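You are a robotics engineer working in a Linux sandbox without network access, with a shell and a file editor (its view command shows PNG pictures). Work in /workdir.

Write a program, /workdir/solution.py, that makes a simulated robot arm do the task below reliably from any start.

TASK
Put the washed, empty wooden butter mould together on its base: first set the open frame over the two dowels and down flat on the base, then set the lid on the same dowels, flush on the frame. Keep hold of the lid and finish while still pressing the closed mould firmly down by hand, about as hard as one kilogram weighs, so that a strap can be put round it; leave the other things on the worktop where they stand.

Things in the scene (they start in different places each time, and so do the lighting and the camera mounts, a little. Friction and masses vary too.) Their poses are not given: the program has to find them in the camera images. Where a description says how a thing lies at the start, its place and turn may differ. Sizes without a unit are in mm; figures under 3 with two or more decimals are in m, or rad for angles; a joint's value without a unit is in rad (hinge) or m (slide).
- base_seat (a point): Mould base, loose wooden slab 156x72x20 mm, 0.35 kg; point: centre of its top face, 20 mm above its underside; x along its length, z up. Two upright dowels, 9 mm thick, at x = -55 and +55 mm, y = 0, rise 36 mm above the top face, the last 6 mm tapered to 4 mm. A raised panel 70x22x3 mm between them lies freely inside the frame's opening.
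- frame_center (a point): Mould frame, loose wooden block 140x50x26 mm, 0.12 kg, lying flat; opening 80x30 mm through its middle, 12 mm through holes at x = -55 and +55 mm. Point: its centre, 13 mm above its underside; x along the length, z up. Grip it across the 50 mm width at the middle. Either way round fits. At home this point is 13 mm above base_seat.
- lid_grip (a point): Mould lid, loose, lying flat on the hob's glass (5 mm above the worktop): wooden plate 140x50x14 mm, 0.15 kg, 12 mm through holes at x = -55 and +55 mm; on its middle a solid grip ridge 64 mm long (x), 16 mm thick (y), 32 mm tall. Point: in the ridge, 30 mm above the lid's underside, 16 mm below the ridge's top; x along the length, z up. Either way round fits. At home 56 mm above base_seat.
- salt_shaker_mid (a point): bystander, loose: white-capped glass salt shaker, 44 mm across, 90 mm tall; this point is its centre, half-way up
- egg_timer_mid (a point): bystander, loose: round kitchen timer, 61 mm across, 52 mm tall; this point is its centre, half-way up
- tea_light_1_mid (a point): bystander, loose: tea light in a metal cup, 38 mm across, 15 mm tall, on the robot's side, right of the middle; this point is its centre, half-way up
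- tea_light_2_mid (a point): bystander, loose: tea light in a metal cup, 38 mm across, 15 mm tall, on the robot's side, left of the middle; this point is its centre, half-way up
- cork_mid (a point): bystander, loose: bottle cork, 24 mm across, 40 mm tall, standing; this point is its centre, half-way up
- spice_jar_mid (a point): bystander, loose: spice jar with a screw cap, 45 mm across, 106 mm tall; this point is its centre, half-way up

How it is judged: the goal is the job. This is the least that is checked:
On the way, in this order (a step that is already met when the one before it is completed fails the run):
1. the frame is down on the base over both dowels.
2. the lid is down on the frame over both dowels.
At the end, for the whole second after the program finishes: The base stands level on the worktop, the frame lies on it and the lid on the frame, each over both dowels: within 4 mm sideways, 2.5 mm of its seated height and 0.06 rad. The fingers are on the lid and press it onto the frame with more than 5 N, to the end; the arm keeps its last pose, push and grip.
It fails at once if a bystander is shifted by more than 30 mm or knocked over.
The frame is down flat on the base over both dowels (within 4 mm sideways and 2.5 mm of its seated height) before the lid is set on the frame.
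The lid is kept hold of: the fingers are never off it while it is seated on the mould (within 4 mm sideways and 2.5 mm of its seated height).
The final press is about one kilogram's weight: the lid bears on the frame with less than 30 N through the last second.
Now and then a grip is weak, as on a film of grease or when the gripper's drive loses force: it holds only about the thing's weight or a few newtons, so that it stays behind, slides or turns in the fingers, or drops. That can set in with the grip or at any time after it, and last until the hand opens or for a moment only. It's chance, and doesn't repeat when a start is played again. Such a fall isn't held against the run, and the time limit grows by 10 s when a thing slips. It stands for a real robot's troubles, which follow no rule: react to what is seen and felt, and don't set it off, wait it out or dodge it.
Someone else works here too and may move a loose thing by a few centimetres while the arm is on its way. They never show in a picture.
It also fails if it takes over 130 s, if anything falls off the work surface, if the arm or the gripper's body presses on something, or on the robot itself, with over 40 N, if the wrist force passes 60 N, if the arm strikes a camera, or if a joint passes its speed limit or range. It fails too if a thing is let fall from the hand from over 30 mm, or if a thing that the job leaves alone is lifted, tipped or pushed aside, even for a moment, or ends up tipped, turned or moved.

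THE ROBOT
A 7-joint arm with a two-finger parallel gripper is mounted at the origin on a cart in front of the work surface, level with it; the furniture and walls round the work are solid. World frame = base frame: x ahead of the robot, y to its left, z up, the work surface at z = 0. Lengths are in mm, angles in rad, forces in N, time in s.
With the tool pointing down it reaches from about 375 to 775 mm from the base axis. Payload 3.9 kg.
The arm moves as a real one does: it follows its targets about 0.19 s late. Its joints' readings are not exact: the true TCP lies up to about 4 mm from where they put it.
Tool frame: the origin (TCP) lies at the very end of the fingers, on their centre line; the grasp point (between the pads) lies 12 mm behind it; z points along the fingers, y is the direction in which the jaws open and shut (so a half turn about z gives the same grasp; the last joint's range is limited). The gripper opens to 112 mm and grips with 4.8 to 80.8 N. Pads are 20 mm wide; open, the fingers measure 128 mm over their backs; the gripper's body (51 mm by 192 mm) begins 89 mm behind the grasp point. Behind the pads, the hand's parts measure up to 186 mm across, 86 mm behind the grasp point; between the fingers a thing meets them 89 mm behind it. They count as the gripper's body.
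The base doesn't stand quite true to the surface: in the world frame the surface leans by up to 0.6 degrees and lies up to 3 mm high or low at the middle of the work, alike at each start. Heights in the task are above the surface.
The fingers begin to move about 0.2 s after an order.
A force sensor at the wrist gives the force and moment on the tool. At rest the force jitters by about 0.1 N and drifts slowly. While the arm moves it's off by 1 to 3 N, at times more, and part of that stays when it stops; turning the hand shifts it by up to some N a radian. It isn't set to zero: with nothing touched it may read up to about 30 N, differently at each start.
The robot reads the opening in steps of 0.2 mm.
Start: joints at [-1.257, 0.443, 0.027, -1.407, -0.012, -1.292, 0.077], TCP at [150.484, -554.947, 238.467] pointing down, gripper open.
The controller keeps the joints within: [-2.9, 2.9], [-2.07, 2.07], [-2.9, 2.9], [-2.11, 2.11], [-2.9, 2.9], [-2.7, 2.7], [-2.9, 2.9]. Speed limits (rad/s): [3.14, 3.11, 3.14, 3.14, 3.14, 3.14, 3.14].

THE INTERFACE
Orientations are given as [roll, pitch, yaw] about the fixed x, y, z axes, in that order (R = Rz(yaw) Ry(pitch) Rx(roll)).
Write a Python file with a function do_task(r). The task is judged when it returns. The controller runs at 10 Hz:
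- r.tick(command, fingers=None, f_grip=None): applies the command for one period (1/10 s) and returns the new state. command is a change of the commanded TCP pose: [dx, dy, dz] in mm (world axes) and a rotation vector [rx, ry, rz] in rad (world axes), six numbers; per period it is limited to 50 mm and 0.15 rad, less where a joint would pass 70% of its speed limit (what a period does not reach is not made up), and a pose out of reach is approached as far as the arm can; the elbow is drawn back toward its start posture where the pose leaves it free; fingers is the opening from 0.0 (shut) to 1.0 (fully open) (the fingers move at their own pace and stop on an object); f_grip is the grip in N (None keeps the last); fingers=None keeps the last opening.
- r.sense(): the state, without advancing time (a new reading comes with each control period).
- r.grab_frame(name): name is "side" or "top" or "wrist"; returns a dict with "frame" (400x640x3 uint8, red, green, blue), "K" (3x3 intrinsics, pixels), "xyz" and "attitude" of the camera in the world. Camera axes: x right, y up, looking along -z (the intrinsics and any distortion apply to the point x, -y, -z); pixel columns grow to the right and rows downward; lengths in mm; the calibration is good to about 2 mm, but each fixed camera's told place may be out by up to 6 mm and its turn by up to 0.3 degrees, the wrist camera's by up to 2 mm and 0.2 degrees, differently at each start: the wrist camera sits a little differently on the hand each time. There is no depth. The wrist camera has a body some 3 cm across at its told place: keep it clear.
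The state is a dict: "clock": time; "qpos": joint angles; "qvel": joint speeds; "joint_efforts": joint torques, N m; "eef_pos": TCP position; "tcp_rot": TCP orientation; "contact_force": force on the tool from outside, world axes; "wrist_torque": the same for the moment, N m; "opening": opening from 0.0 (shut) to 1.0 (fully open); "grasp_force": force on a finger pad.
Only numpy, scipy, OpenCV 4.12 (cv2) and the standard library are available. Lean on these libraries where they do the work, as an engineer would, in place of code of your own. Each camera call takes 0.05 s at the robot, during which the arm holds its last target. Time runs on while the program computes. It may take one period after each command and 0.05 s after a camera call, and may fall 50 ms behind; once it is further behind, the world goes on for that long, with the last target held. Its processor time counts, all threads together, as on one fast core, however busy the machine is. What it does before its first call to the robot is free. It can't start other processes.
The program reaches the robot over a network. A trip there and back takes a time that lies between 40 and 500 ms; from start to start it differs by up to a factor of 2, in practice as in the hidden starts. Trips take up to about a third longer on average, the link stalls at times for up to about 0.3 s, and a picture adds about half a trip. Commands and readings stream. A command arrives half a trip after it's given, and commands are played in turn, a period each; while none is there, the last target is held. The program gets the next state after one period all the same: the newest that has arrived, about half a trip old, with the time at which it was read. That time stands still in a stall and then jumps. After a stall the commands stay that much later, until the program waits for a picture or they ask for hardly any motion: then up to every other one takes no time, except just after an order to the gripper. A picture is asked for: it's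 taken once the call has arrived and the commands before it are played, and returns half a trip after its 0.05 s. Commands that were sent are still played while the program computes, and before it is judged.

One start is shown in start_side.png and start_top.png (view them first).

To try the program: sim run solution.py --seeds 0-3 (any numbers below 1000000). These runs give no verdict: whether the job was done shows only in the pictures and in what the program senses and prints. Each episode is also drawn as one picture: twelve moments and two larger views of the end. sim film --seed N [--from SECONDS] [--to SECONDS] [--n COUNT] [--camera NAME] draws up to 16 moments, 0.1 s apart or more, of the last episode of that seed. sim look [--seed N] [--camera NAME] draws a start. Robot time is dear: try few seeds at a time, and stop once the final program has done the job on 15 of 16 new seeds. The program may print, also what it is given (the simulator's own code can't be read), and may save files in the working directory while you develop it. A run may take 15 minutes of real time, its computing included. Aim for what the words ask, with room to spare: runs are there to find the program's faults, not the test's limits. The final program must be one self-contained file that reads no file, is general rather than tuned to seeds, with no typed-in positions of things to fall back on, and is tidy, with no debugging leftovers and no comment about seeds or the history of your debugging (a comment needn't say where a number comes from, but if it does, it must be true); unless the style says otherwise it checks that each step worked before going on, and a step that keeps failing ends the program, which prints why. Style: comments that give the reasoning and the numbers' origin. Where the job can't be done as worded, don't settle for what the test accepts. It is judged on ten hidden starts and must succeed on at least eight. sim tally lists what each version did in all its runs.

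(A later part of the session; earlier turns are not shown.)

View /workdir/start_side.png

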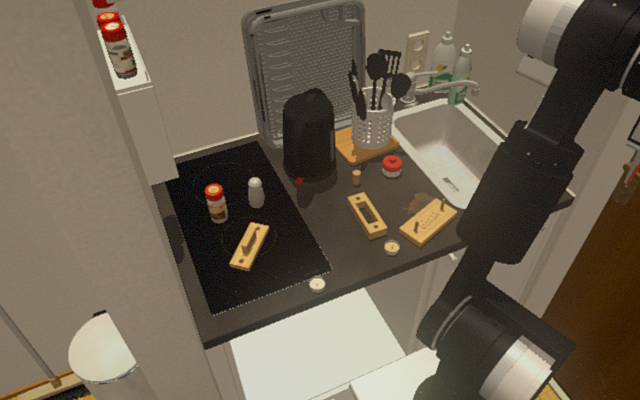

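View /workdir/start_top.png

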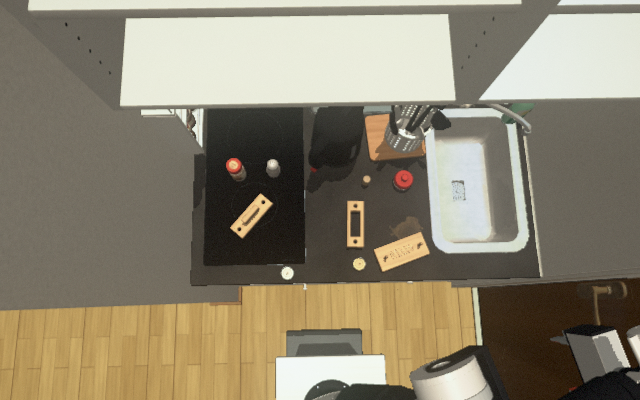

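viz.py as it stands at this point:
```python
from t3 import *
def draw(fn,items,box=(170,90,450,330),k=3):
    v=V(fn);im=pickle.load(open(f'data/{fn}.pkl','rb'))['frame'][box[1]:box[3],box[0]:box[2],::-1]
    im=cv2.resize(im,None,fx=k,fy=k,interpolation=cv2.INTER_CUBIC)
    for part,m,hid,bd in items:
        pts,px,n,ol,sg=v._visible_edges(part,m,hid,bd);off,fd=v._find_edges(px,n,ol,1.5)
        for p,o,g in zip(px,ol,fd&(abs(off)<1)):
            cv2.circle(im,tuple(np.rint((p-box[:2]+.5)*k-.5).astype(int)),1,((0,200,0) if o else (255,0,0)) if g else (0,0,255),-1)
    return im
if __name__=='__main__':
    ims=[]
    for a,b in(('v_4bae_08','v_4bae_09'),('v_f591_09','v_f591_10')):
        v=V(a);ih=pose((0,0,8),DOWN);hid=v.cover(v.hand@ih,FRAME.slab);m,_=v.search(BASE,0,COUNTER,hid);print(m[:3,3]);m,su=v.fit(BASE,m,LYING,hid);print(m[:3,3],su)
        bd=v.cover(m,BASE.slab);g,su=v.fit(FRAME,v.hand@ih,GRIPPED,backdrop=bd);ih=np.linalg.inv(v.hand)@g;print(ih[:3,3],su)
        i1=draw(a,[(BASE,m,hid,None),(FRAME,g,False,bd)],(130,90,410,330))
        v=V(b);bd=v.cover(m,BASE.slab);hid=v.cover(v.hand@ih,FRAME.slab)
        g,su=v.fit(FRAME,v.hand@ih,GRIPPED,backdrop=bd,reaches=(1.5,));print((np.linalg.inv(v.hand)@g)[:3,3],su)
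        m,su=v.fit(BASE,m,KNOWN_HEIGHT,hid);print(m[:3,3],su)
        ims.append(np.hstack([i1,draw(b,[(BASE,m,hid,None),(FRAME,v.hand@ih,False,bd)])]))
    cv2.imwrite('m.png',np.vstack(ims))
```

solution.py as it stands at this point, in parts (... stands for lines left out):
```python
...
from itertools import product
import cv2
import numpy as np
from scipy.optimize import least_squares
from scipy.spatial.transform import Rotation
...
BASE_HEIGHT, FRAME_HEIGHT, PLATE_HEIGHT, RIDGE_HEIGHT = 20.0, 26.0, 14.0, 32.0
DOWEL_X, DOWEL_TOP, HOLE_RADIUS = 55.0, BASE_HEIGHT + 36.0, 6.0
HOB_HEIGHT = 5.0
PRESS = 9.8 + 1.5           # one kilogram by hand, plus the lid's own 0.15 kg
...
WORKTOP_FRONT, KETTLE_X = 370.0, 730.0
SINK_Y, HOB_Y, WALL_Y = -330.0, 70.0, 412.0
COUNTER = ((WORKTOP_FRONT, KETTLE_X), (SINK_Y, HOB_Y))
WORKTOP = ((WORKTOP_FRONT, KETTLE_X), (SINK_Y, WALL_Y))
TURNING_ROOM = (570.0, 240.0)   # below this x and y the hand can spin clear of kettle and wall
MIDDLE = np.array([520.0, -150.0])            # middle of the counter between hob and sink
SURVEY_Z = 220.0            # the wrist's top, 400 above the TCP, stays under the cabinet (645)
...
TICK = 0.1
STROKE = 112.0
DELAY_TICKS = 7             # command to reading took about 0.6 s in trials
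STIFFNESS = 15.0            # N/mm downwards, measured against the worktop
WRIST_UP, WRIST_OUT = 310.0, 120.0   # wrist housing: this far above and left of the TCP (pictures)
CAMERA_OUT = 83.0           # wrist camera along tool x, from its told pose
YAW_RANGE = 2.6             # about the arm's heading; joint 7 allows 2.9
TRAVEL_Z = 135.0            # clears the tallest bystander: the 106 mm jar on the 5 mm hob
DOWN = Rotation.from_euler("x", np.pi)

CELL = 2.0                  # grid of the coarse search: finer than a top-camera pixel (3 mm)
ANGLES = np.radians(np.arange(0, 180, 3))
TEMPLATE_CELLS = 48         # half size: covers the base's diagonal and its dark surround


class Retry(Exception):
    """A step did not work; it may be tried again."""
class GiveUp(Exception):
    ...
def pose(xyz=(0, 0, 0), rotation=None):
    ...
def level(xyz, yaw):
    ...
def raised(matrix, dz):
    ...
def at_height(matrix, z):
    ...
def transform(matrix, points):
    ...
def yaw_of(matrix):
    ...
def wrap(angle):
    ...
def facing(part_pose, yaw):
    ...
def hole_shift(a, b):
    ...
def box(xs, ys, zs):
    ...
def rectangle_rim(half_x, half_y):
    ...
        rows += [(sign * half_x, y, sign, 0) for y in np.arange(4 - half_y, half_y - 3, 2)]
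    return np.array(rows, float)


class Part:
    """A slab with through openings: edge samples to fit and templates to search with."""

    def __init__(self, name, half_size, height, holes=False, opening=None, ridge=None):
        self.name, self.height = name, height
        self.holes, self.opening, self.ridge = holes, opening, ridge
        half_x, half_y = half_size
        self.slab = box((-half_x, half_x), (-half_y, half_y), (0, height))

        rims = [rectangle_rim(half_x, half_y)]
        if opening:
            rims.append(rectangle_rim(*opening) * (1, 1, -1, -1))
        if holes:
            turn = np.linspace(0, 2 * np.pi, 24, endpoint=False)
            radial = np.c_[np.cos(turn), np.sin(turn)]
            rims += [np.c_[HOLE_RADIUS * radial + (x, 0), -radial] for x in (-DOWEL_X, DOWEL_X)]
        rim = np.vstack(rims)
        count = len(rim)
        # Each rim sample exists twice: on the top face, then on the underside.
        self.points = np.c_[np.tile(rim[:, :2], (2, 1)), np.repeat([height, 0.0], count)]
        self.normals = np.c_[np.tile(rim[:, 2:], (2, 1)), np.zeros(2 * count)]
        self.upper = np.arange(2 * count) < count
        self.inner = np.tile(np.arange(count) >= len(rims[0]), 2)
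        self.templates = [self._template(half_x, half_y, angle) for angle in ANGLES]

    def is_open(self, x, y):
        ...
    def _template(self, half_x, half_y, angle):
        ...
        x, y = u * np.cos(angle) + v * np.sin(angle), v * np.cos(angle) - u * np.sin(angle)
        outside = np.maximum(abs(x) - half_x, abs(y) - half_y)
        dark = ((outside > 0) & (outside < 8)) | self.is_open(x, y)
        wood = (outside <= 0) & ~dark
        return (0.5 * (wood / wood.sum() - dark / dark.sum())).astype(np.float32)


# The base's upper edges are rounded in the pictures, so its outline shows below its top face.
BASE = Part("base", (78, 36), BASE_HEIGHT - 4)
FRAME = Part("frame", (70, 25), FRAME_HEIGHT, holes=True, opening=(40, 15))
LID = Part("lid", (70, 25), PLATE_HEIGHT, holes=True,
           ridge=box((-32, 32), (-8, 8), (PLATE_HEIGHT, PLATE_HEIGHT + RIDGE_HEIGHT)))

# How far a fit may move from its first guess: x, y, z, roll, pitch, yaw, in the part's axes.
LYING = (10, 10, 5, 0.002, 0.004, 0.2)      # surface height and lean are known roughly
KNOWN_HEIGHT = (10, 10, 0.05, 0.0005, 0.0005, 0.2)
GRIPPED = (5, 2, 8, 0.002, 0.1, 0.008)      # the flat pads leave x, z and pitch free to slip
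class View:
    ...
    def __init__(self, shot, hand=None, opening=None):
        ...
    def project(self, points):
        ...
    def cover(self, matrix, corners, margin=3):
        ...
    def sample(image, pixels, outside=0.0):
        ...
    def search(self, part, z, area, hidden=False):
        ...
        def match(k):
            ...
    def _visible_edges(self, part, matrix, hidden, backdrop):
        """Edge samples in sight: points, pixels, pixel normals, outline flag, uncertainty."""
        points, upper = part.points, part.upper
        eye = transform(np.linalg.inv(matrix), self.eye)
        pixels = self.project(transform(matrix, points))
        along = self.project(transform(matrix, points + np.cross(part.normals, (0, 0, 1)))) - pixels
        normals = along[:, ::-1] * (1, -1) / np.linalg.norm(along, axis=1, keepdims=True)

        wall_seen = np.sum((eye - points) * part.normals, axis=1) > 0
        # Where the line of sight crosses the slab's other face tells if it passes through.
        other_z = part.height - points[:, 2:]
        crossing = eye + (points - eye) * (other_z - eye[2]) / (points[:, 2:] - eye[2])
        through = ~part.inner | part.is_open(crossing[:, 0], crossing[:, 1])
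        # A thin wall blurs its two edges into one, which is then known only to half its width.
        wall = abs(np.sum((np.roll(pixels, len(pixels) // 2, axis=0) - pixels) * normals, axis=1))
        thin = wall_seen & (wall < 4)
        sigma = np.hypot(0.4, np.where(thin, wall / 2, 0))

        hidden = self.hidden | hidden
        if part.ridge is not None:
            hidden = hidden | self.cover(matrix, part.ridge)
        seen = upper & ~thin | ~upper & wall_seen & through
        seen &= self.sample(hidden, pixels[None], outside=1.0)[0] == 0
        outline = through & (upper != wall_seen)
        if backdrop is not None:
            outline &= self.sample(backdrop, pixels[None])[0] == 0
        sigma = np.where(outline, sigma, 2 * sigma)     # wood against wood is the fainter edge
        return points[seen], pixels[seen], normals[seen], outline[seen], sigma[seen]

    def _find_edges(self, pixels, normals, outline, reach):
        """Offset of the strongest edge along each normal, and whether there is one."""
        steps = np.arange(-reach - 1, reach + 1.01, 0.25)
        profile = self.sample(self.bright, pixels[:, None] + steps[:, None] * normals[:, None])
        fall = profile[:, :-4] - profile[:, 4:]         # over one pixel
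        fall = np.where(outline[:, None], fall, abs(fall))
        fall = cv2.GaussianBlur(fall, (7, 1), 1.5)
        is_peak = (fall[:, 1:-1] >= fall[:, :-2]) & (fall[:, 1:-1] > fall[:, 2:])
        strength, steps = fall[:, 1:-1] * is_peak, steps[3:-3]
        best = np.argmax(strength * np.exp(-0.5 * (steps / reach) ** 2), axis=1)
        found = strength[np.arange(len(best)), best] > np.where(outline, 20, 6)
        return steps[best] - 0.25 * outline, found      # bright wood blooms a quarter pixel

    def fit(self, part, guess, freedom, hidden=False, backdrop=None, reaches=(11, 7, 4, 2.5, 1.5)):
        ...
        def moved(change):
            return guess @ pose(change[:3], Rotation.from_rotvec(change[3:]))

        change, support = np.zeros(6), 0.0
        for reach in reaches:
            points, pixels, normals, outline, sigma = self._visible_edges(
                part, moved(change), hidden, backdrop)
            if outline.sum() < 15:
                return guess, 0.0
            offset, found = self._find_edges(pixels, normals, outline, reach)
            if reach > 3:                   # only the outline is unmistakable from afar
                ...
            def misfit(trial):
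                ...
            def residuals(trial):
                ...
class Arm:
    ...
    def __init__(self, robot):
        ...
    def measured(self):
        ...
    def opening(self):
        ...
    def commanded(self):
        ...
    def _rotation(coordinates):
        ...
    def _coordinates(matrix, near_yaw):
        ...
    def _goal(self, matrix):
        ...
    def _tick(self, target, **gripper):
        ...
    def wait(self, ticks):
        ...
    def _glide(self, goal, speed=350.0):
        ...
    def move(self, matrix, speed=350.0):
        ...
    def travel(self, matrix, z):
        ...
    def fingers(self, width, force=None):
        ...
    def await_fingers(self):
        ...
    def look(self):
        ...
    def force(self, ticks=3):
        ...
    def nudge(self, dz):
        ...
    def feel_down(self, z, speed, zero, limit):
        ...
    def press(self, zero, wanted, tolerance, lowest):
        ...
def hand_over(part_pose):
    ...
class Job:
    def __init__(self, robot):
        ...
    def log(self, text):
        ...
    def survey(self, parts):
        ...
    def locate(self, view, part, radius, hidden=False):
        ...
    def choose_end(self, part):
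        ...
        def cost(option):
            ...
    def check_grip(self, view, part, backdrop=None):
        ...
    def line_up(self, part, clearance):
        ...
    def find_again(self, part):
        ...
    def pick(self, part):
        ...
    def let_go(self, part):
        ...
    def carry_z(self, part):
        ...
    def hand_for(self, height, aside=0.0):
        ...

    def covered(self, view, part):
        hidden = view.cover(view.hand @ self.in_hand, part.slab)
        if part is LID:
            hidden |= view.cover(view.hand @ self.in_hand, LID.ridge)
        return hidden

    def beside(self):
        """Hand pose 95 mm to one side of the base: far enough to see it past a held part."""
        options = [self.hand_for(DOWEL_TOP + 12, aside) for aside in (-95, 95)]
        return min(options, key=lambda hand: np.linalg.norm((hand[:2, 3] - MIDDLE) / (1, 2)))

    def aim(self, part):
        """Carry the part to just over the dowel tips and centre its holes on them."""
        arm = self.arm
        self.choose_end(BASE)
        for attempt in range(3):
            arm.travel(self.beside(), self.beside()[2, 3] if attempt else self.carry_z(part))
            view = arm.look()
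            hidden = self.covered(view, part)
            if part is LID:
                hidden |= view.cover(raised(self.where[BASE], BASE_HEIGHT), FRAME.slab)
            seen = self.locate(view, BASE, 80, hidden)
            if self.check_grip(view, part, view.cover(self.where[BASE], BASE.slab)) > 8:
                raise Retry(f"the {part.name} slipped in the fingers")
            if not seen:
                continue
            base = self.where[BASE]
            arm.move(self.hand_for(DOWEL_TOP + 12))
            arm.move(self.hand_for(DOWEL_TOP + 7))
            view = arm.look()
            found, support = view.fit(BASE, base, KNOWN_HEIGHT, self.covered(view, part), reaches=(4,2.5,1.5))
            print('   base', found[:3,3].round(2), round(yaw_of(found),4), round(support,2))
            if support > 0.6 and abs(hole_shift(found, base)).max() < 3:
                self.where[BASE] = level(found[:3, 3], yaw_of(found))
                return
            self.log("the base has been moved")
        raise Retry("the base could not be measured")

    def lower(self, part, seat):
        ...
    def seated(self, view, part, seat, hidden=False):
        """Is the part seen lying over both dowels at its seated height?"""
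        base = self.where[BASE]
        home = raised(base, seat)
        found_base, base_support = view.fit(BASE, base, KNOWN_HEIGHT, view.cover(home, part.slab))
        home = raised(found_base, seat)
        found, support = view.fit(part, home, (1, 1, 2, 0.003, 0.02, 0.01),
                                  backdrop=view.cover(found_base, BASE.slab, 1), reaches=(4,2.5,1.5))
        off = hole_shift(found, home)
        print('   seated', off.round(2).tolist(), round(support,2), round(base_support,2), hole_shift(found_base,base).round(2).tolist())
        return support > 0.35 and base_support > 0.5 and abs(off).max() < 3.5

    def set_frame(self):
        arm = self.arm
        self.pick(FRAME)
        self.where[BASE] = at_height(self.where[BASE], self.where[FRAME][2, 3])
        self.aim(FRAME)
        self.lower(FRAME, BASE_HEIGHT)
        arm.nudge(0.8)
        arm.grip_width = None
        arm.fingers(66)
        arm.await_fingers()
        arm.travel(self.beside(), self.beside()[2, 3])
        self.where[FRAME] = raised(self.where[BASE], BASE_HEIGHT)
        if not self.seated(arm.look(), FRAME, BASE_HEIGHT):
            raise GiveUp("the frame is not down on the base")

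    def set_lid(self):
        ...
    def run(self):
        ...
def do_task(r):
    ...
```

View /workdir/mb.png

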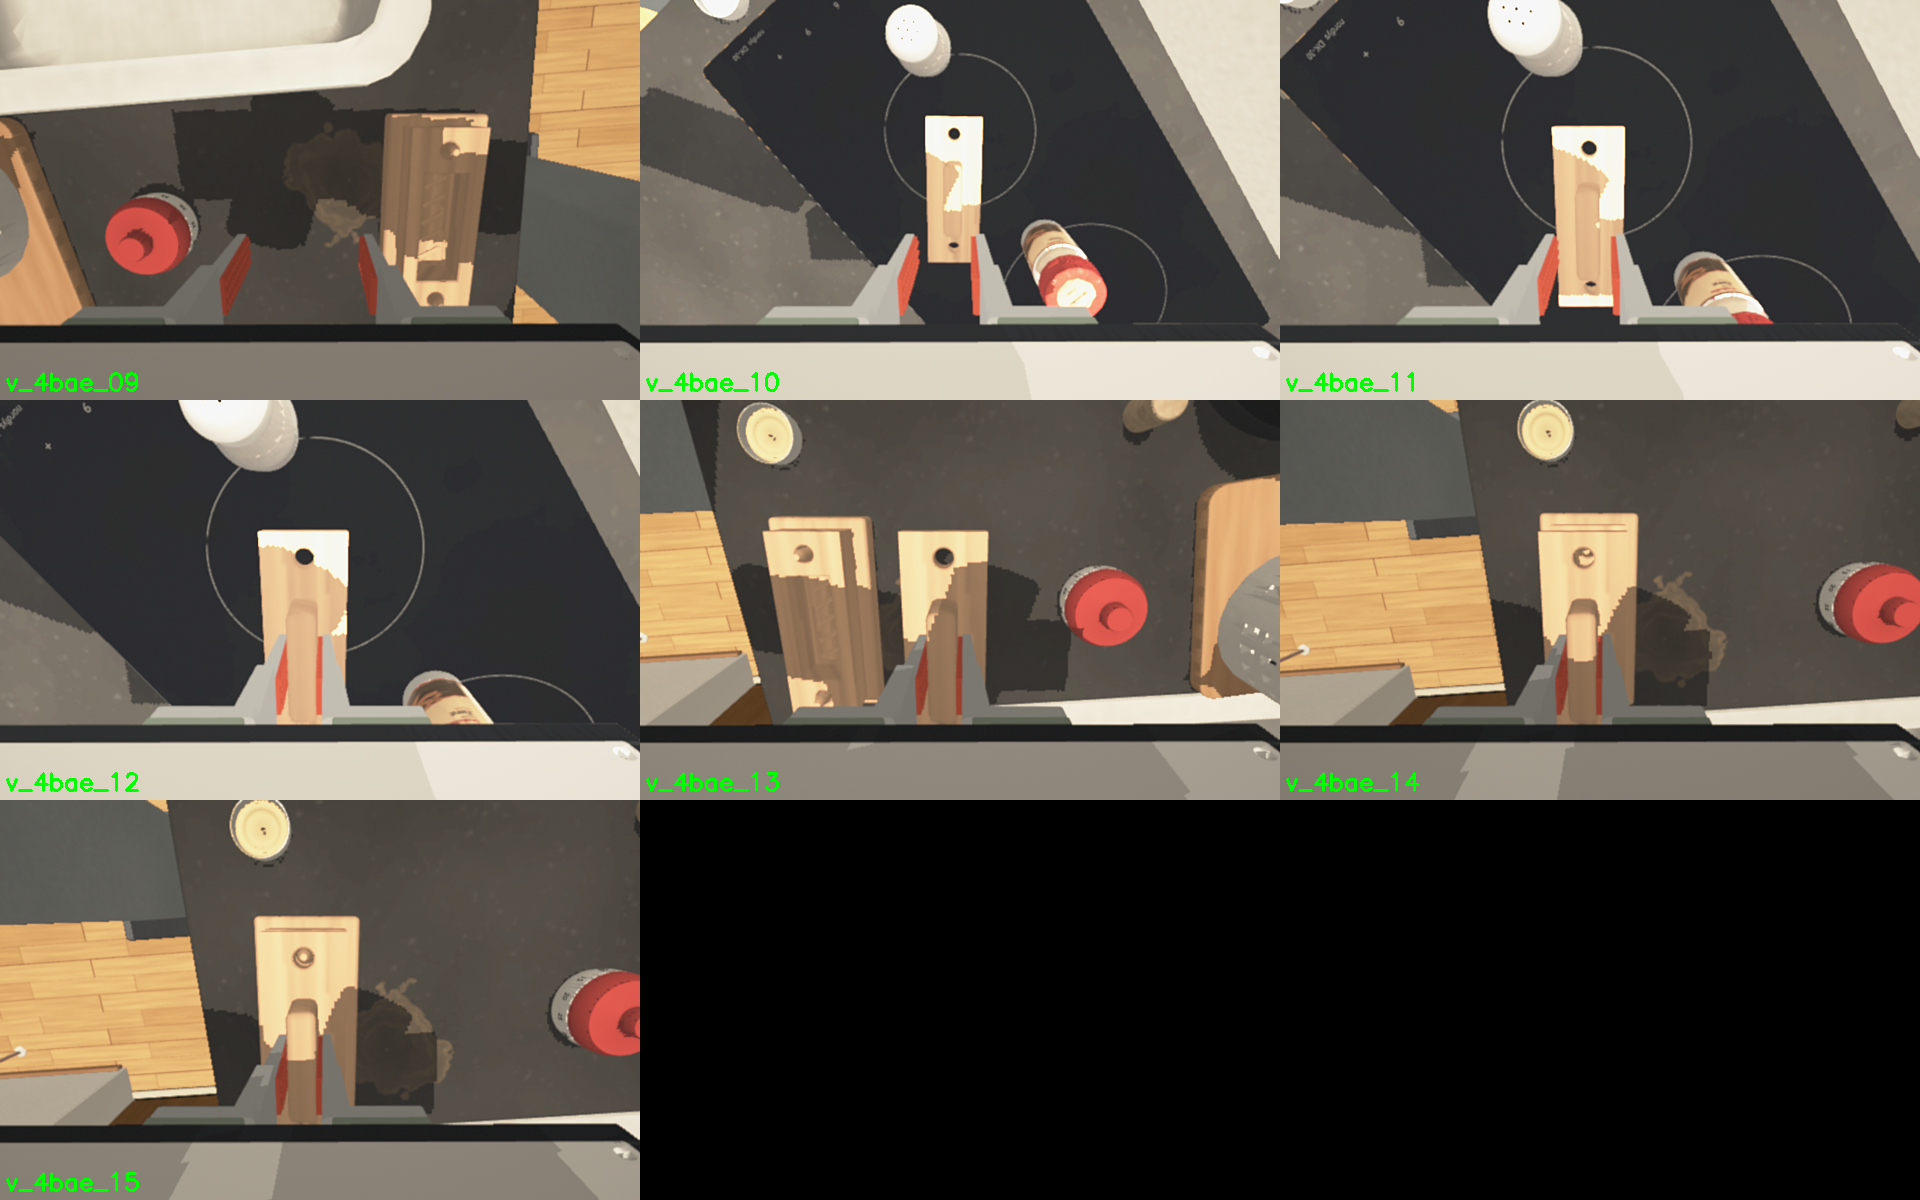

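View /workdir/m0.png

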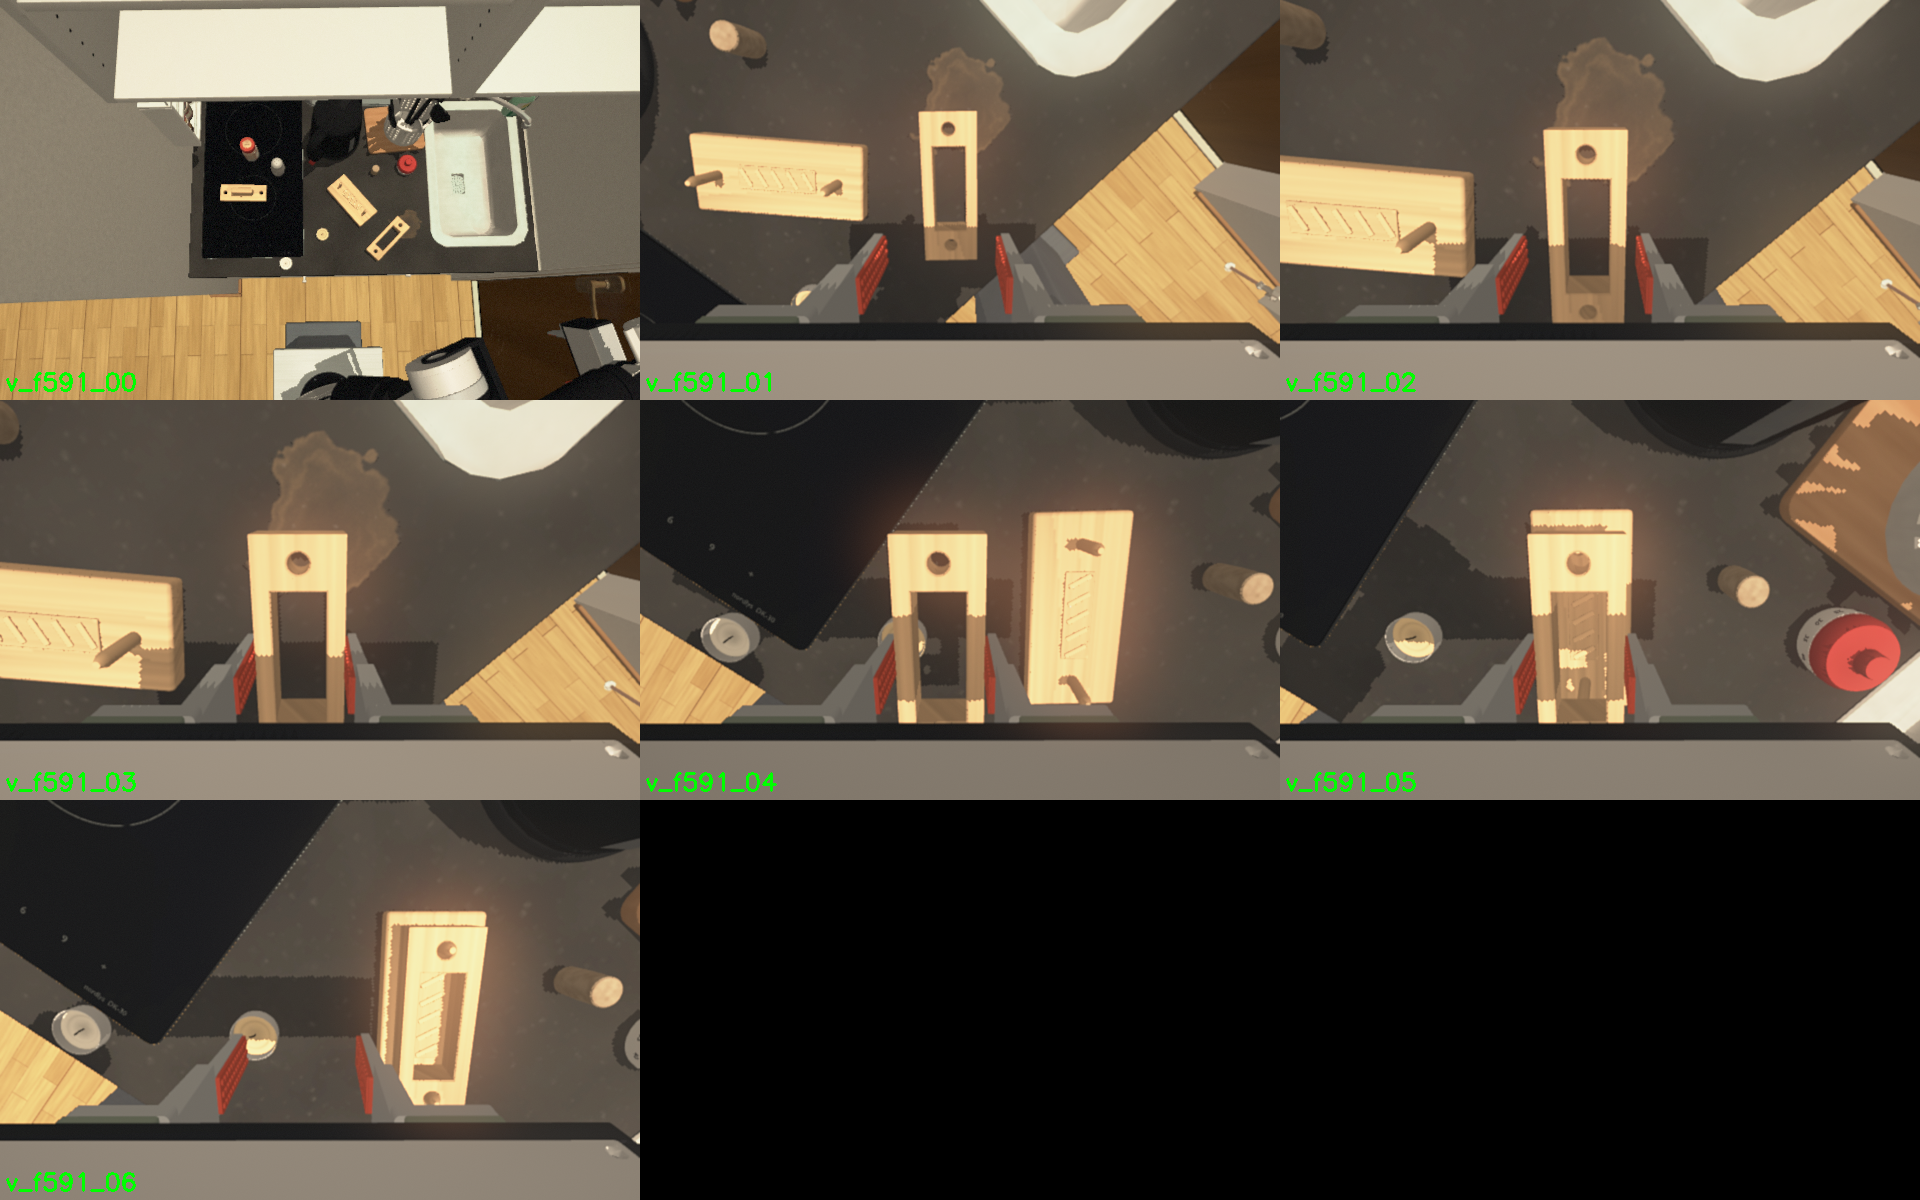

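```bash
cd /workdir; python3 - <<'E'
s=open('solution.py').read()
def rep(a,b):
    global s
    assert s.count(a)==1,a
    s=s.replace(a,b)
rep("outline &= self.sample(backdrop, pixels[None])[0] == 0","outline &= self.sample(backdrop, (pixels + 2 * normals)[None])[0] < 0.5")
rep("view.cover(found_base, BASE.slab, 1)","view.cover(found_base, BASE.slab, 0)")
rep("arm.travel(self.beside(), self.beside()[2, 3])\n","arm.travel(self.beside(115), self.beside()[2, 3])\n")
rep("def beside(self):","def beside(self, distance=95):")
rep("for aside in (-95, 95)]","for aside in (-distance, distance)]")
open('solution.py','w').write(s)
E
cat > exp.py <<'E'
def _set_lid(self):
    arm=self.arm
    self.pick(LID); self.aim(LID)
    zero,seat_z=self.lower(LID,BASE_HEIGHT+FRAME_HEIGHT)
    F=lambda: arm.state['contact_force'][2]-zero
    Z=lambda: arm.state['eef_pos'][2]
    def show(tag,tr): print(tag,' '.join(f'{f:.0f}/{e:.1f}' for f,e in tr[::2]))
    def again(v):
        z=Z(); arm.move(at_height(arm.commanded,z+5),speed=20); arm.wait(5); arm.move(at_height(arm.commanded,z+1.2),speed=10); arm.wait(3); arm.feel_down(z-3,v,zero,2.0)
    def run(tag,pol,n=45):
        tr=[];st={}
        for i in range(n):
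            e=pol(F(),st)
            arm.nudge(0 if e is None else Z()-e-arm.target[2]); tr.append((F(),Z()-arm.target[2]))
        show(tag,tr)
    def latch(e0,thr):
        def p(f,st):
            if st.get('done'): return None
            if f>thr: st['done']=1; return 0.0
            if not st: st['a']=1; return e0
            return None
        return p
    run('latch',latch(.5,8))
    again(.7); run('hold',lambda f,s:None)
    again(.7); run('latch',latch(.5,8))
    again(.7); run('prop',lambda f,s:np.clip(.06*(11.3-f),-.6,.6),60)
    again(.7); run('prop2',lambda f,s:np.clip(.12*(11.3-f),-1,.8),60)
    again(.7); run('latch',latch(.8,7))
Job.set_lid=_set_lid
E
cat solution.py exp.py hook.py > dev.py; sim run dev.py --seeds 1-2
```

```text
seed 1: ran (29.21 s, 0.05 s of it while the program computed)
  peaks (forces smoothed over 0.04 s; joint_speed as a share of its limit): {'wrist_N': 10.97, 'joint_speed': 0.25}
  printed:
    ID f591
       top base [586. -76.   0.] 0.68 0.82
       top frame [ 464. -178.    0.] 2.36 0.73
       top lid [612. 256.   5.] 1.57 0.78
       anchor [ 0.0455 -0.3281  0.6606 -0.     -0.001  -0.0009] [  83.11   11.33 -189.84]
       locate frame [ 472.21 -183.56   -0.13] -0.7721 0.8 0.83
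       locate frame [ 472.45 -183.94   -0.01] -0.7734 0.66 0.94
       grip frame [ 0.24 -2.16  7.05] [ 0.0011 -0.0032  0.0006] 0.98
       locate base [589.69 -80.17  -0.01] 0.7047 0.47 1.0
       grip frame [ 0.2  -2.17  7.13] [ 0.0017 -0.0025  0.0012] 0.94
       base [588.39 -80.22  -0.01] 0.7055 1.0
       contact False True 0.91 23.72
       seated [[-0.51, -0.32, 0.19], [-0.5, -0.33, -0.35]] 0.0 0.98 [[4.52, -2.87, 0.0], [4.42, -2.76, 0.0]]
    Stopped: the frame is not down on the base
seed 2: ran (28.42 s, 0.19 s of it while the program computed)
  peaks (forces smoothed over 0.04 s; joint_speed as a share of its limit): {'wrist_N': 10.0, 'joint_speed': 0.28}; upsets: ['mould_frame was moved 19 mm at 3.7 s']
  printed:
    ID 7d4f
       top base [594. -98.   0.] 1.52 0.81
       top frame [ 450. -140.    0.] 0.58 0.71
       top lid [508. 232.   5.] 0.84 0.81
       anchor [ 0.0268 -0.2451  0.6232  0.0001  0.0007 -0.0011] [  83.02   11.38 -189.87]
       locate frame [ 461.9  -150.15   -0.44] 0.5708 0.83 0.94
       locate frame [ 462.14 -150.17   -0.9 ] 0.5723 0.74 0.99
       grip frame [ 0.54 -0.43  6.79] [-0.0002 -0.0071 -0.0007] 0.99
       locate base [591.68 -97.58  -0.9 ] 1.5152 0.69 0.92
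       grip frame [ 0.59 -0.4   6.81] [-0.0009 -0.0072 -0.0003] 0.96
       base [590.54 -98.36  -0.9 ] 1.5178 1.0
       contact False True 1.25 23.07
       seated [[-0.42, -0.44, -0.23], [0.05, -0.46, -0.02]] 0.0 0.95 [[5.52, 0.99, -0.0], [5.26, 1.01, 0.0]]
    Stopped: the frame is not down on the base
seed 1 drawn, picture: /workdir/pics/film_10_1.png
seed 2 drawn, picture: /workdir/pics/film_10_2.png
2 run
```

```bash
cd /workdir; python3 - <<'E'
s=open('solution.py').read()
def rep(a,b):
    global s
    assert s.count(a)==1,a
    s=s.replace(a,b)
rep("""        profile = self.sample(self.bright, pixels[:, None] + steps[:, None] * normals[:, None])
""","""        path = pixels[:, None] + steps[:, None] * normals[:, None]
        if reach > NEAR:
            # Cap the wood's level, or a lit top against a shaded side would outdo the outline.
            profile = self.sample(self.wood, path)
            profile = 2 * np.minimum(profile, profile.min(axis=1, keepdims=True) + 55)
        else:
            profile = self.sample(self.bright, path)
""")
rep("if reach > 3:   ","if reach > NEAR:")
rep("CELL = 2.0 ","NEAR = 3.0                  # pixels: an edge sought further off than this must be an outline\nCELL = 2.0 ")
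rep("self.covered(view, part), reaches=(4,2.5,1.5))","self.covered(view, part))")
rep("abs(hole_shift(found, base)).max() < 3:","abs(hole_shift(found, base)).max() < 5:")
open('solution.py','w').write(s)
E
cat > t4.py <<'E'
from viz import *
ims=[]
for fn,b in(('v_f591_06',level((588.39,-80.22,.9),.7055)),('v_7d4f_06',level((590.54,-98.36,.35),1.5178)),('v_4bae_09',level((449.46,-217.68,-.2),-1.632)),('v_4bae_13',level((447.86,-220.6,-.2),1.5108))):
    v=V(fn);home=raised(b,20);hid=v.cover(home,FRAME.slab);m,su=v.fit(BASE,b,KNOWN_HEIGHT,hid)
    bd=v.cover(m,BASE.slab,0);home=raised(m,20);g,s2=v.fit(FRAME,home,(1,1,2,.003,.02,.01),backdrop=bd,reaches=(4,2.5,1.5))
    print(hole_shift(m,b).tolist(),su,hole_shift(g,home),s2)
    ims.append(draw(fn,[(BASE,m,hid,None),(FRAME,g,False,bd)],(90,90,250,330) if '13' in fn else (370,90,530,330)))
cv2.imwrite('m.png',np.hstack(ims))
E
python3 t4.py; python3 viz.py >/dev/null; python3 t4.py >/dev/null
```

View /workdir/m.png

```text
[[1.539504031981096, 0.5983928984203999, -0.0009151036131896939], [1.570469771948865, 0.5620527727785429, -0.00039163124136198935]] 1.0 [[-1.6   1.09  0.46]
 [-1.57  1.05 -0.13]] 1.0
[[1.1422368865282806, 1.2406803350204925, -0.002009248481781023], [0.9264489915267404, 1.2523396088733705, -8.624092756986945e-05]] 0.898989898989899 [[-1.43 -0.31 -0.1 ]
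 [-1.49 -0.31 -0.06]] 1.0
[[-0.6332332719254055, -0.7674402895091816, -0.0008965285196476103], [-0.5415514595640616, -0.7730969964441954, -0.00025253433870259245]] 1.0 [[ 0.85 -0.3  -0.11]
 [ 0.73 -0.29 -0.45]] 0.9803921568627451
[[-1.1075190410464302, -1.5657245963950857, -0.00021484923563391822], [-1.261829931544753, -1.5563465540673178, -7.379974645560505e-05]] 0.9896907216494846 [[1.55 1.1  0.16]
 [1.69 1.09 0.28]] 1.0
Traceback (most recent call last):
  File "/workdir/viz.py", line 13, in <module>
    v=V(a);ih=pose((0,0,8),DOWN);hid=v.cover(v.hand@ih,FRAME.slab);m,_=v.search(BASE,0,COUNTER,hid);print(m[:3,3]);m,su=v.fit(BASE,m,LYING,hid);print(m[:3,3],su)
  File "/workdir/t3.py", line 7, in V
    f=pickle.load(open(f'data/{fn}.pkl','rb'));return View(f,pose(f['xyz'],Rotation.from_euler('xyz',f['attitude']))@np.linalg.inv(M),f['s']['opening']*112)
                  ~~~~^^^^^^^^^^^^^^^^^^^^^^^
FileNotFoundError: [Errno 2] No such file or directory: 'data/v_f591_09.pkl'
```

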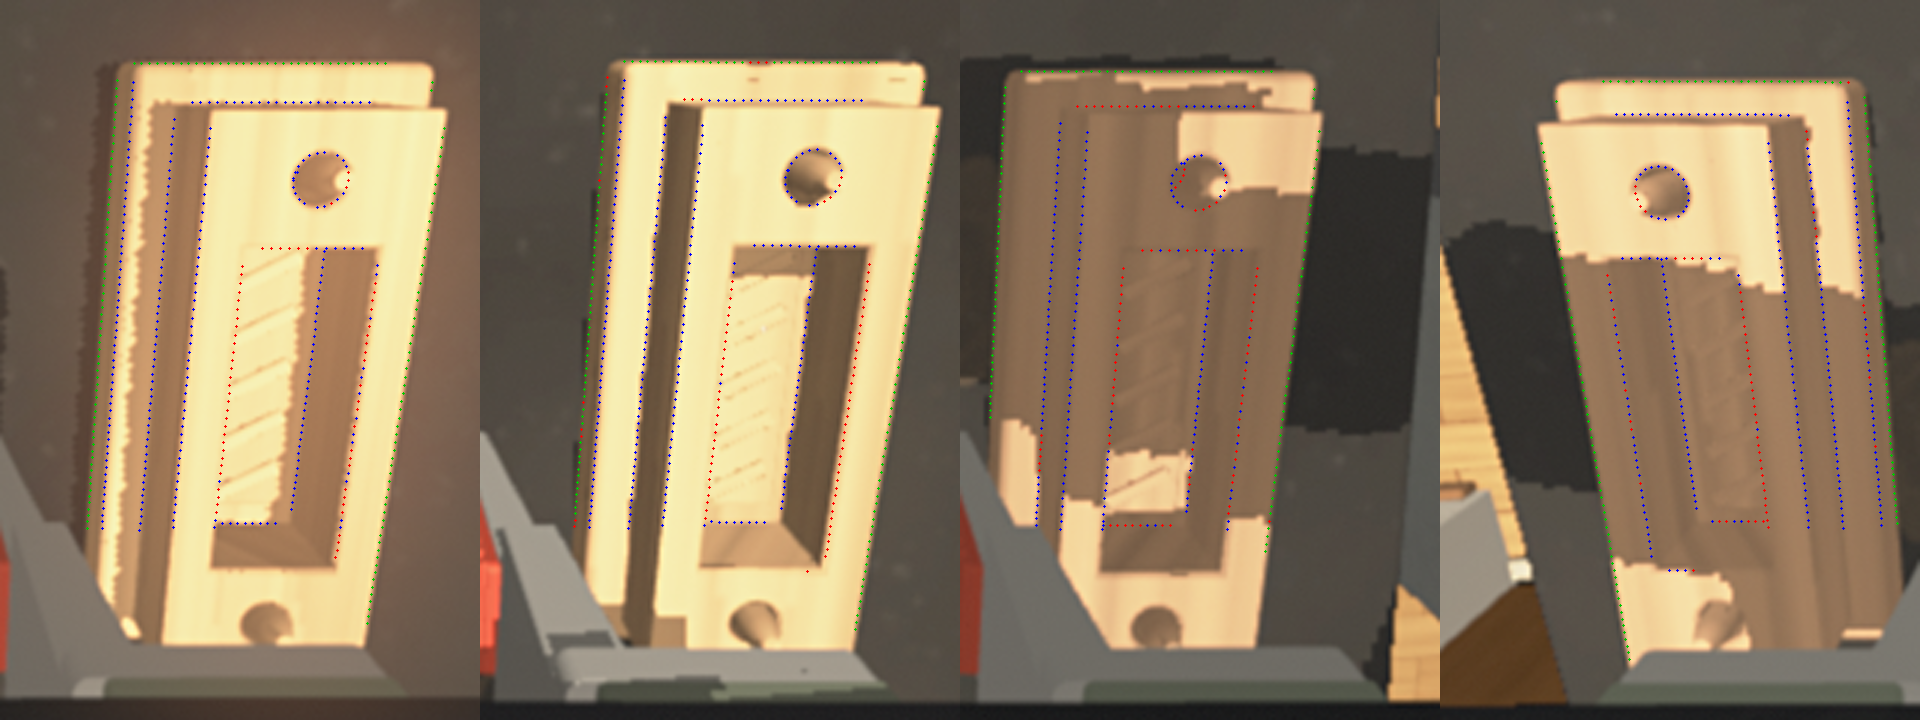

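```bash
cd /workdir; python3 - <<'E'
s=open('solution.py').read()
def rep(a,b):
    global s
    assert s.count(a)==1,a
    s=s.replace(a,b)
rep("holes=False, opening=None, ridge=None):\n        self.name, self.height = name, height","holes=False, opening=None, ridge=None,\n                 rounding=0.0):\n        self.name, self.height = name, height")
rep("np.repeat([height, 0.0], count)]","\n                            np.repeat([height - rounding, rounding], count)]")
rep("np.tile(rim[:, :2], (2, 1)), \n","np.tile(rim[:, :2], (2, 1)),\n")
rep("(half_y, half_y), (0, height))".replace("(half_y,","(-half_y,"),"(-half_y, half_y), (rounding, height - rounding))")
rep("""# The base's upper edges are rounded in the pictures, so its outline shows below its top face.
BASE = Part("base", (78, 36), BASE_HEIGHT - 4)""","""# The base's edges are rounded: in pictures its outline is that of a slab 4 mm lower each side.
BASE = Part("base", (78, 36), BASE_HEIGHT, rounding=4.0)""")
open('solution.py','w').write(s)
E
python3 t4.py;cat solution.py exp.py hook.py > dev.py; sim run dev.py --seeds 1-2
```

```text
[[0.9896958417476753, 1.3493006854749936, 0.0017720307974047333], [0.9897044264608894, 1.3492906158266607, 0.0006110111510044813]] 1.0 [[-1.08  0.4   0.56]
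 [-1.02  0.34 -0.01]] 1.0
[[0.3445923176791439, 1.3446967692248961, 0.0018432929516525864], [-0.32894315359976645, 1.3824965835724186, 0.000838494414035551]] 0.9191919191919192 [[-0.77 -0.33  0.11]
 [-0.39 -0.36  0.22]] 1.0
[[-0.30640821444325184, -0.8099460143826036, 0.001011854859128053], [0.07600486647646676, -0.8340489884822659, 0.00036121597749202983]] 1.0 [[ 0.55 -0.25 -0.05]
 [ 0.17 -0.23 -0.31]] 0.9803921568627451
[[-0.09433883168713919, -1.411427521667548, 0.00101126589693043], [-0.08226382734454774, -1.41215217892875, 0.00022708537036850163]] 0.9896907216494846 [[0.62 0.98 0.3 ]
 [0.61 0.98 0.46]] 1.0
seed 1: ran (133.9 s, 0.35 s of it while the program computed)
  peaks (forces smoothed over 0.04 s; joint_speed as a share of its limit): {'wrist_N': 13.13, 'joint_speed': 0.25}
  printed:
    ID f591
       top base [584. -76.   0.] 0.68 0.84
       top frame [ 464. -178.    0.] 2.36 0.73
       top lid [612. 256.   5.] 1.57 0.78
       anchor [ 0.0455 -0.3281  0.6606 -0.     -0.001  -0.0009] [  83.11   11.33 -189.84]
       locate frame [ 472.21 -183.55   -0.13] -0.772 0.8 0.83
       locate frame [ 472.46 -183.95   -0.  ] -0.7737 0.66 0.94
       grip frame [ 0.24 -2.16  7.07] [ 0.0012 -0.0032  0.0002] 0.98
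       locate base [589.83 -79.97  -0.  ] 0.7047 0.5 0.95
       grip frame [ 0.21 -2.18  7.07] [ 0.0017 -0.0028  0.0011] 0.93
       base [588.38 -80.15  -0.  ] 0.7041 1.0
       contact False True 0.97 23.79
       seated [[-1.05, 0.43, 0.58], [-1.06, 0.45, -0.08]] 1.0 1.0 [[0.97, 1.35, 0.0], [1.08, 1.21, 0.0]]
      27.6 s  the frame is in place
       locate lid [615.35 252.02   6.71] 1.5526 0.54 0.98
       locate lid [615.66 252.19   6.72] 1.5551 0.43 1.0
       plate 20.72 19.99 18.32
       grip lid [ 0.06 -2.12 13.39] [-0.      0.0072  0.002 ] 1.0
       locate base [598.74 -70.92   0.97] 0.7042 0.24 0.61
       grip lid [-0.39 -2.31 13.15] [-0.      0.0268 -0.0007] 0.89
       base [598.91 -71.11   0.97] 0.7051 0.56
      47.6 s  the base has been moved
       locate base [583.26  -5.65   0.97] -0.9189 0.22 0.05
       grip lid [-0.3  -2.31 13.59] [ 0.0001  0.0188 -0.0008] 0.93
       locate base [579.85   0.04   0.97] -0.9312 0.22 0.06
       grip lid [-0.34 -2.31 13.45] [ 0.0001  0.021  -0.0009] 0.93
      51.1 s  the base could not be measured
       locate lid [612.8  252.16   6.22] 1.5551 0.54 1.0
       locate lid [613.1  252.25   6.46] 1.5555 0.43 1.0
       plate 20.46 19.88 18.06
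       grip lid [-0.12 -2.15 13.24] [-0.      0.0133  0.002 ] 1.0
       locate base [581.15  -1.44   0.97] -0.9413 0.21 0.05
       grip lid [-0.07 -2.34 16.36] [-0.      0.0186 -0.0005] 0.93
       locate base [584.1   -5.88   0.97] -0.9358 0.22 0.08
       grip lid [-0.13 -2.36 16.02] [ 0.      0.0254 -0.0009] 0.93
       locate base [584.95  -3.33   0.97] -1.0012 0.22 0.06
       grip lid [-0.1  -2.35 16.17] [ 0.0001  0.0203 -0.0012] 0.94
      75.8 s  the base could not be measured
       locate lid [610.3  252.53   6.27] 1.5554 0.54 1.0
       locate lid [610.55 252.65   6.35] 1.5556 0.43 1.0
       plate 20.35 19.88 17.95
       grip lid [-0.04 -2.14 13.19] [-0.      0.0115  0.002 ] 1.0
       locate base [581.57  -2.51   0.97] -0.9423 0.21 0.04
       grip lid [-0.21 -2.28 13.77] [-0.      0.0114 -0.0001] 0.92
       locate base [584.51  -4.3    0.97] -0.9028 0.22 0.02
       grip lid [-0.25 -2.3  13.68] [ 0.      0.0139 -0.0005] 0.9
       locate base [582.82  -3.97   0.97] -0.8859 0.22 0.01
       grip lid [-0.25 -2.3  13.65] [ 0.0001  0.0142 -0.0006] 0.93
     100.5 s  the base could not be measured
       locate lid [607.8  252.45   6.94] 1.5569 0.54 1.0
       locate lid [608.01 252.7    6.61] 1.5558 0.43 0.99
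       plate 20.61 19.84 18.01
       grip lid [-0.12 -2.13 13.19] [-0.      0.0142  0.0024] 1.0
       locate base [585.06  -1.     0.97] -1.0587 0.22 0.05
       grip lid [-0.1  -2.29 13.81] [-0.      0.0086 -0.0005] 0.74
       locate base [583.63  -6.9    0.97] -0.9021 0.22 0.12
       grip lid [-0.35 -2.31 13.31] [ 0.      0.0214 -0.001 ] 0.93
       locate base [579.45   4.13   0.97] -0.9594 0.22 0.05
       grip lid [-0.27 -2.32 13.45] [ 0.0001  0.0173 -0.0009] 0.92
     125.3 s  the base could not be measured
    Stopped: the lid could not be put in place in four tries
seed 2: ran (109.04 s, 0.1 s of it while the program computed)
  peaks (forces smoothed over 0.04 s; joint_speed as a share of its limit): {'wrist_N': 17.56, 'joint_speed': 0.42}; upsets: ['mould_frame was moved 19 mm at 3.6 s']
  printed:
    ID 7d4f
       top base [594. -98.   0.] 1.52 0.82
       top frame [ 450. -140.    0.] 0.58 0.71
       top lid [508. 232.   5.] 0.84 0.81
       anchor [ 0.0597 -0.243   0.6318  0.0001  0.0007 -0.0012] [  83.     11.37 -189.85]
       locate frame [ 461.9  -150.15   -0.44] 0.5708 0.83 0.93
       locate frame [ 462.16 -150.16   -0.94] 0.5724 0.74 0.99
       grip frame [ 0.54 -0.45  6.77] [-0.0002 -0.0075 -0.0006] 0.99
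       locate base [591.68 -97.48  -0.94] 1.5151 0.71 0.78
       grip frame [ 0.6  -0.4   6.77] [-0.0008 -0.0071 -0.0002] 0.96
       base [590.53 -98.14  -0.94] 1.517 1.0
       contact False True 1.24 22.97
       seated [[-0.69, -0.11, 0.13], [-0.6, -0.11, 0.23]] 1.0 0.95 [[0.26, 1.1, 0.0], [-0.09, 1.12, 0.0]]
      26.6 s  the frame is in place
       locate lid [503.14 233.35   6.69] 0.8585 0.7 0.99
       locate lid [503.08 233.36   4.68] 0.859 0.65 0.99
       plate 18.68 19.09 17.88
      36.7 s  the fingers closed to 22.5 mm on the lid
       locate lid [503.91 233.3    7.08] 0.857 0.7 0.97
       locate lid [503.86 233.2    4.92] 0.8593 0.65 0.99
       plate 18.92 19.11 17.92
       grip lid [ 0.05 -0.38 13.14] [-0.     -0.0051 -0.0008] 1.0
       locate base [593.78 -97.41   0.3 ] 1.5166 0.3 0.98
       grip lid [-0.39 -0.4  13.61] [0.     0.0242 0.0009] 0.98
       base [590.34 -97.83   0.3 ] 1.515 1.0
       contact False True 2.66 59.56
    latch 5/0.4 7/0.2 7/-0.2 7/-0.2 7/-0.2 7/-0.2 7/-0.2 7/-0.2 7/-0.2 7/-0.2 7/-0.2 7/-0.2 7/-0.2 7/-0.2 7/-0.2 7/-0.2 7/-0.2 7/-0.2 7/-0.2 7/-0.2 7/-0.2 7/-0.2 7/-0.2
    hold 3/0.5 4/0.4 6/0.3 7/0.2 7/0.2 7/0.2 7/0.2 7/0.2 7/0.2 7/0.2 7/0.2 7/0.2 7/0.2 7/0.2 7/0.2 7/0.2 7/0.2 7/0.2 7/0.2 7/0.2 7/0.2 7/0.2 7/0.2
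    latch 3/0.5 5/0.3 5/0.3 5/0.3 5/0.3 8/-0.0 8/-0.0 8/-0.0 8/-0.0 8/-0.0 8/-0.0 8/0.0 8/0.0 8/-0.0 8/-0.0 8/0.0 8/-0.0 8/-0.0 8/0.0 8/-0.0 8/-0.0 8/-0.0 8/-0.0
    prop 3/0.5 4/0.4 6/0.3 6/0.3 7/0.3 7/0.3 7/0.2 7/0.2 7/0.3 7/0.3 7/0.2 7/0.2 7/0.2 7/0.2 7/0.3 7/0.2 7/0.3 7/0.2 7/0.2 7/0.2 7/0.3 7/0.2 7/0.2 7/0.2 7/0.2 7/0.3 7/0.3 7/0.3 7/0.2 7/0.2
    prop2 4/0.7 5/0.7 6/0.7 9/0.4 10/0.2 9/0.2 9/0.2 9/0.2 9/0.2 9/0.2 9/0.2 10/0.2 9/0.2 9/0.2 9/0.2 9/0.2 9/0.2 9/0.2 10/0.2 10/0.2 10/0.2 9/0.2 10/0.2 9/0.2 9/0.2 10/0.2 10/0.2 10/0.2 9/0.2 9/0.2
    latch 8/0.0 8/-0.0 8/0.0 9/-0.0 9/-0.1 9/-0.0 9/-0.0 9/-0.0 9/-0.0 9/-0.1 9/-0.0 9/-0.0 9/-0.0 9/-0.0 9/-0.0 9/-0.1 9/-0.0 9/-0.0 9/-0.0 9/-0.0 9/-0.0 9/-0.1 9/-0.0
     107.3 s  the lid is in place
seed 1 drawn, picture: /workdir/pics/film_12_1.png
seed 2 drawn, picture: /workdir/pics/film_12_2.png
2 run
```

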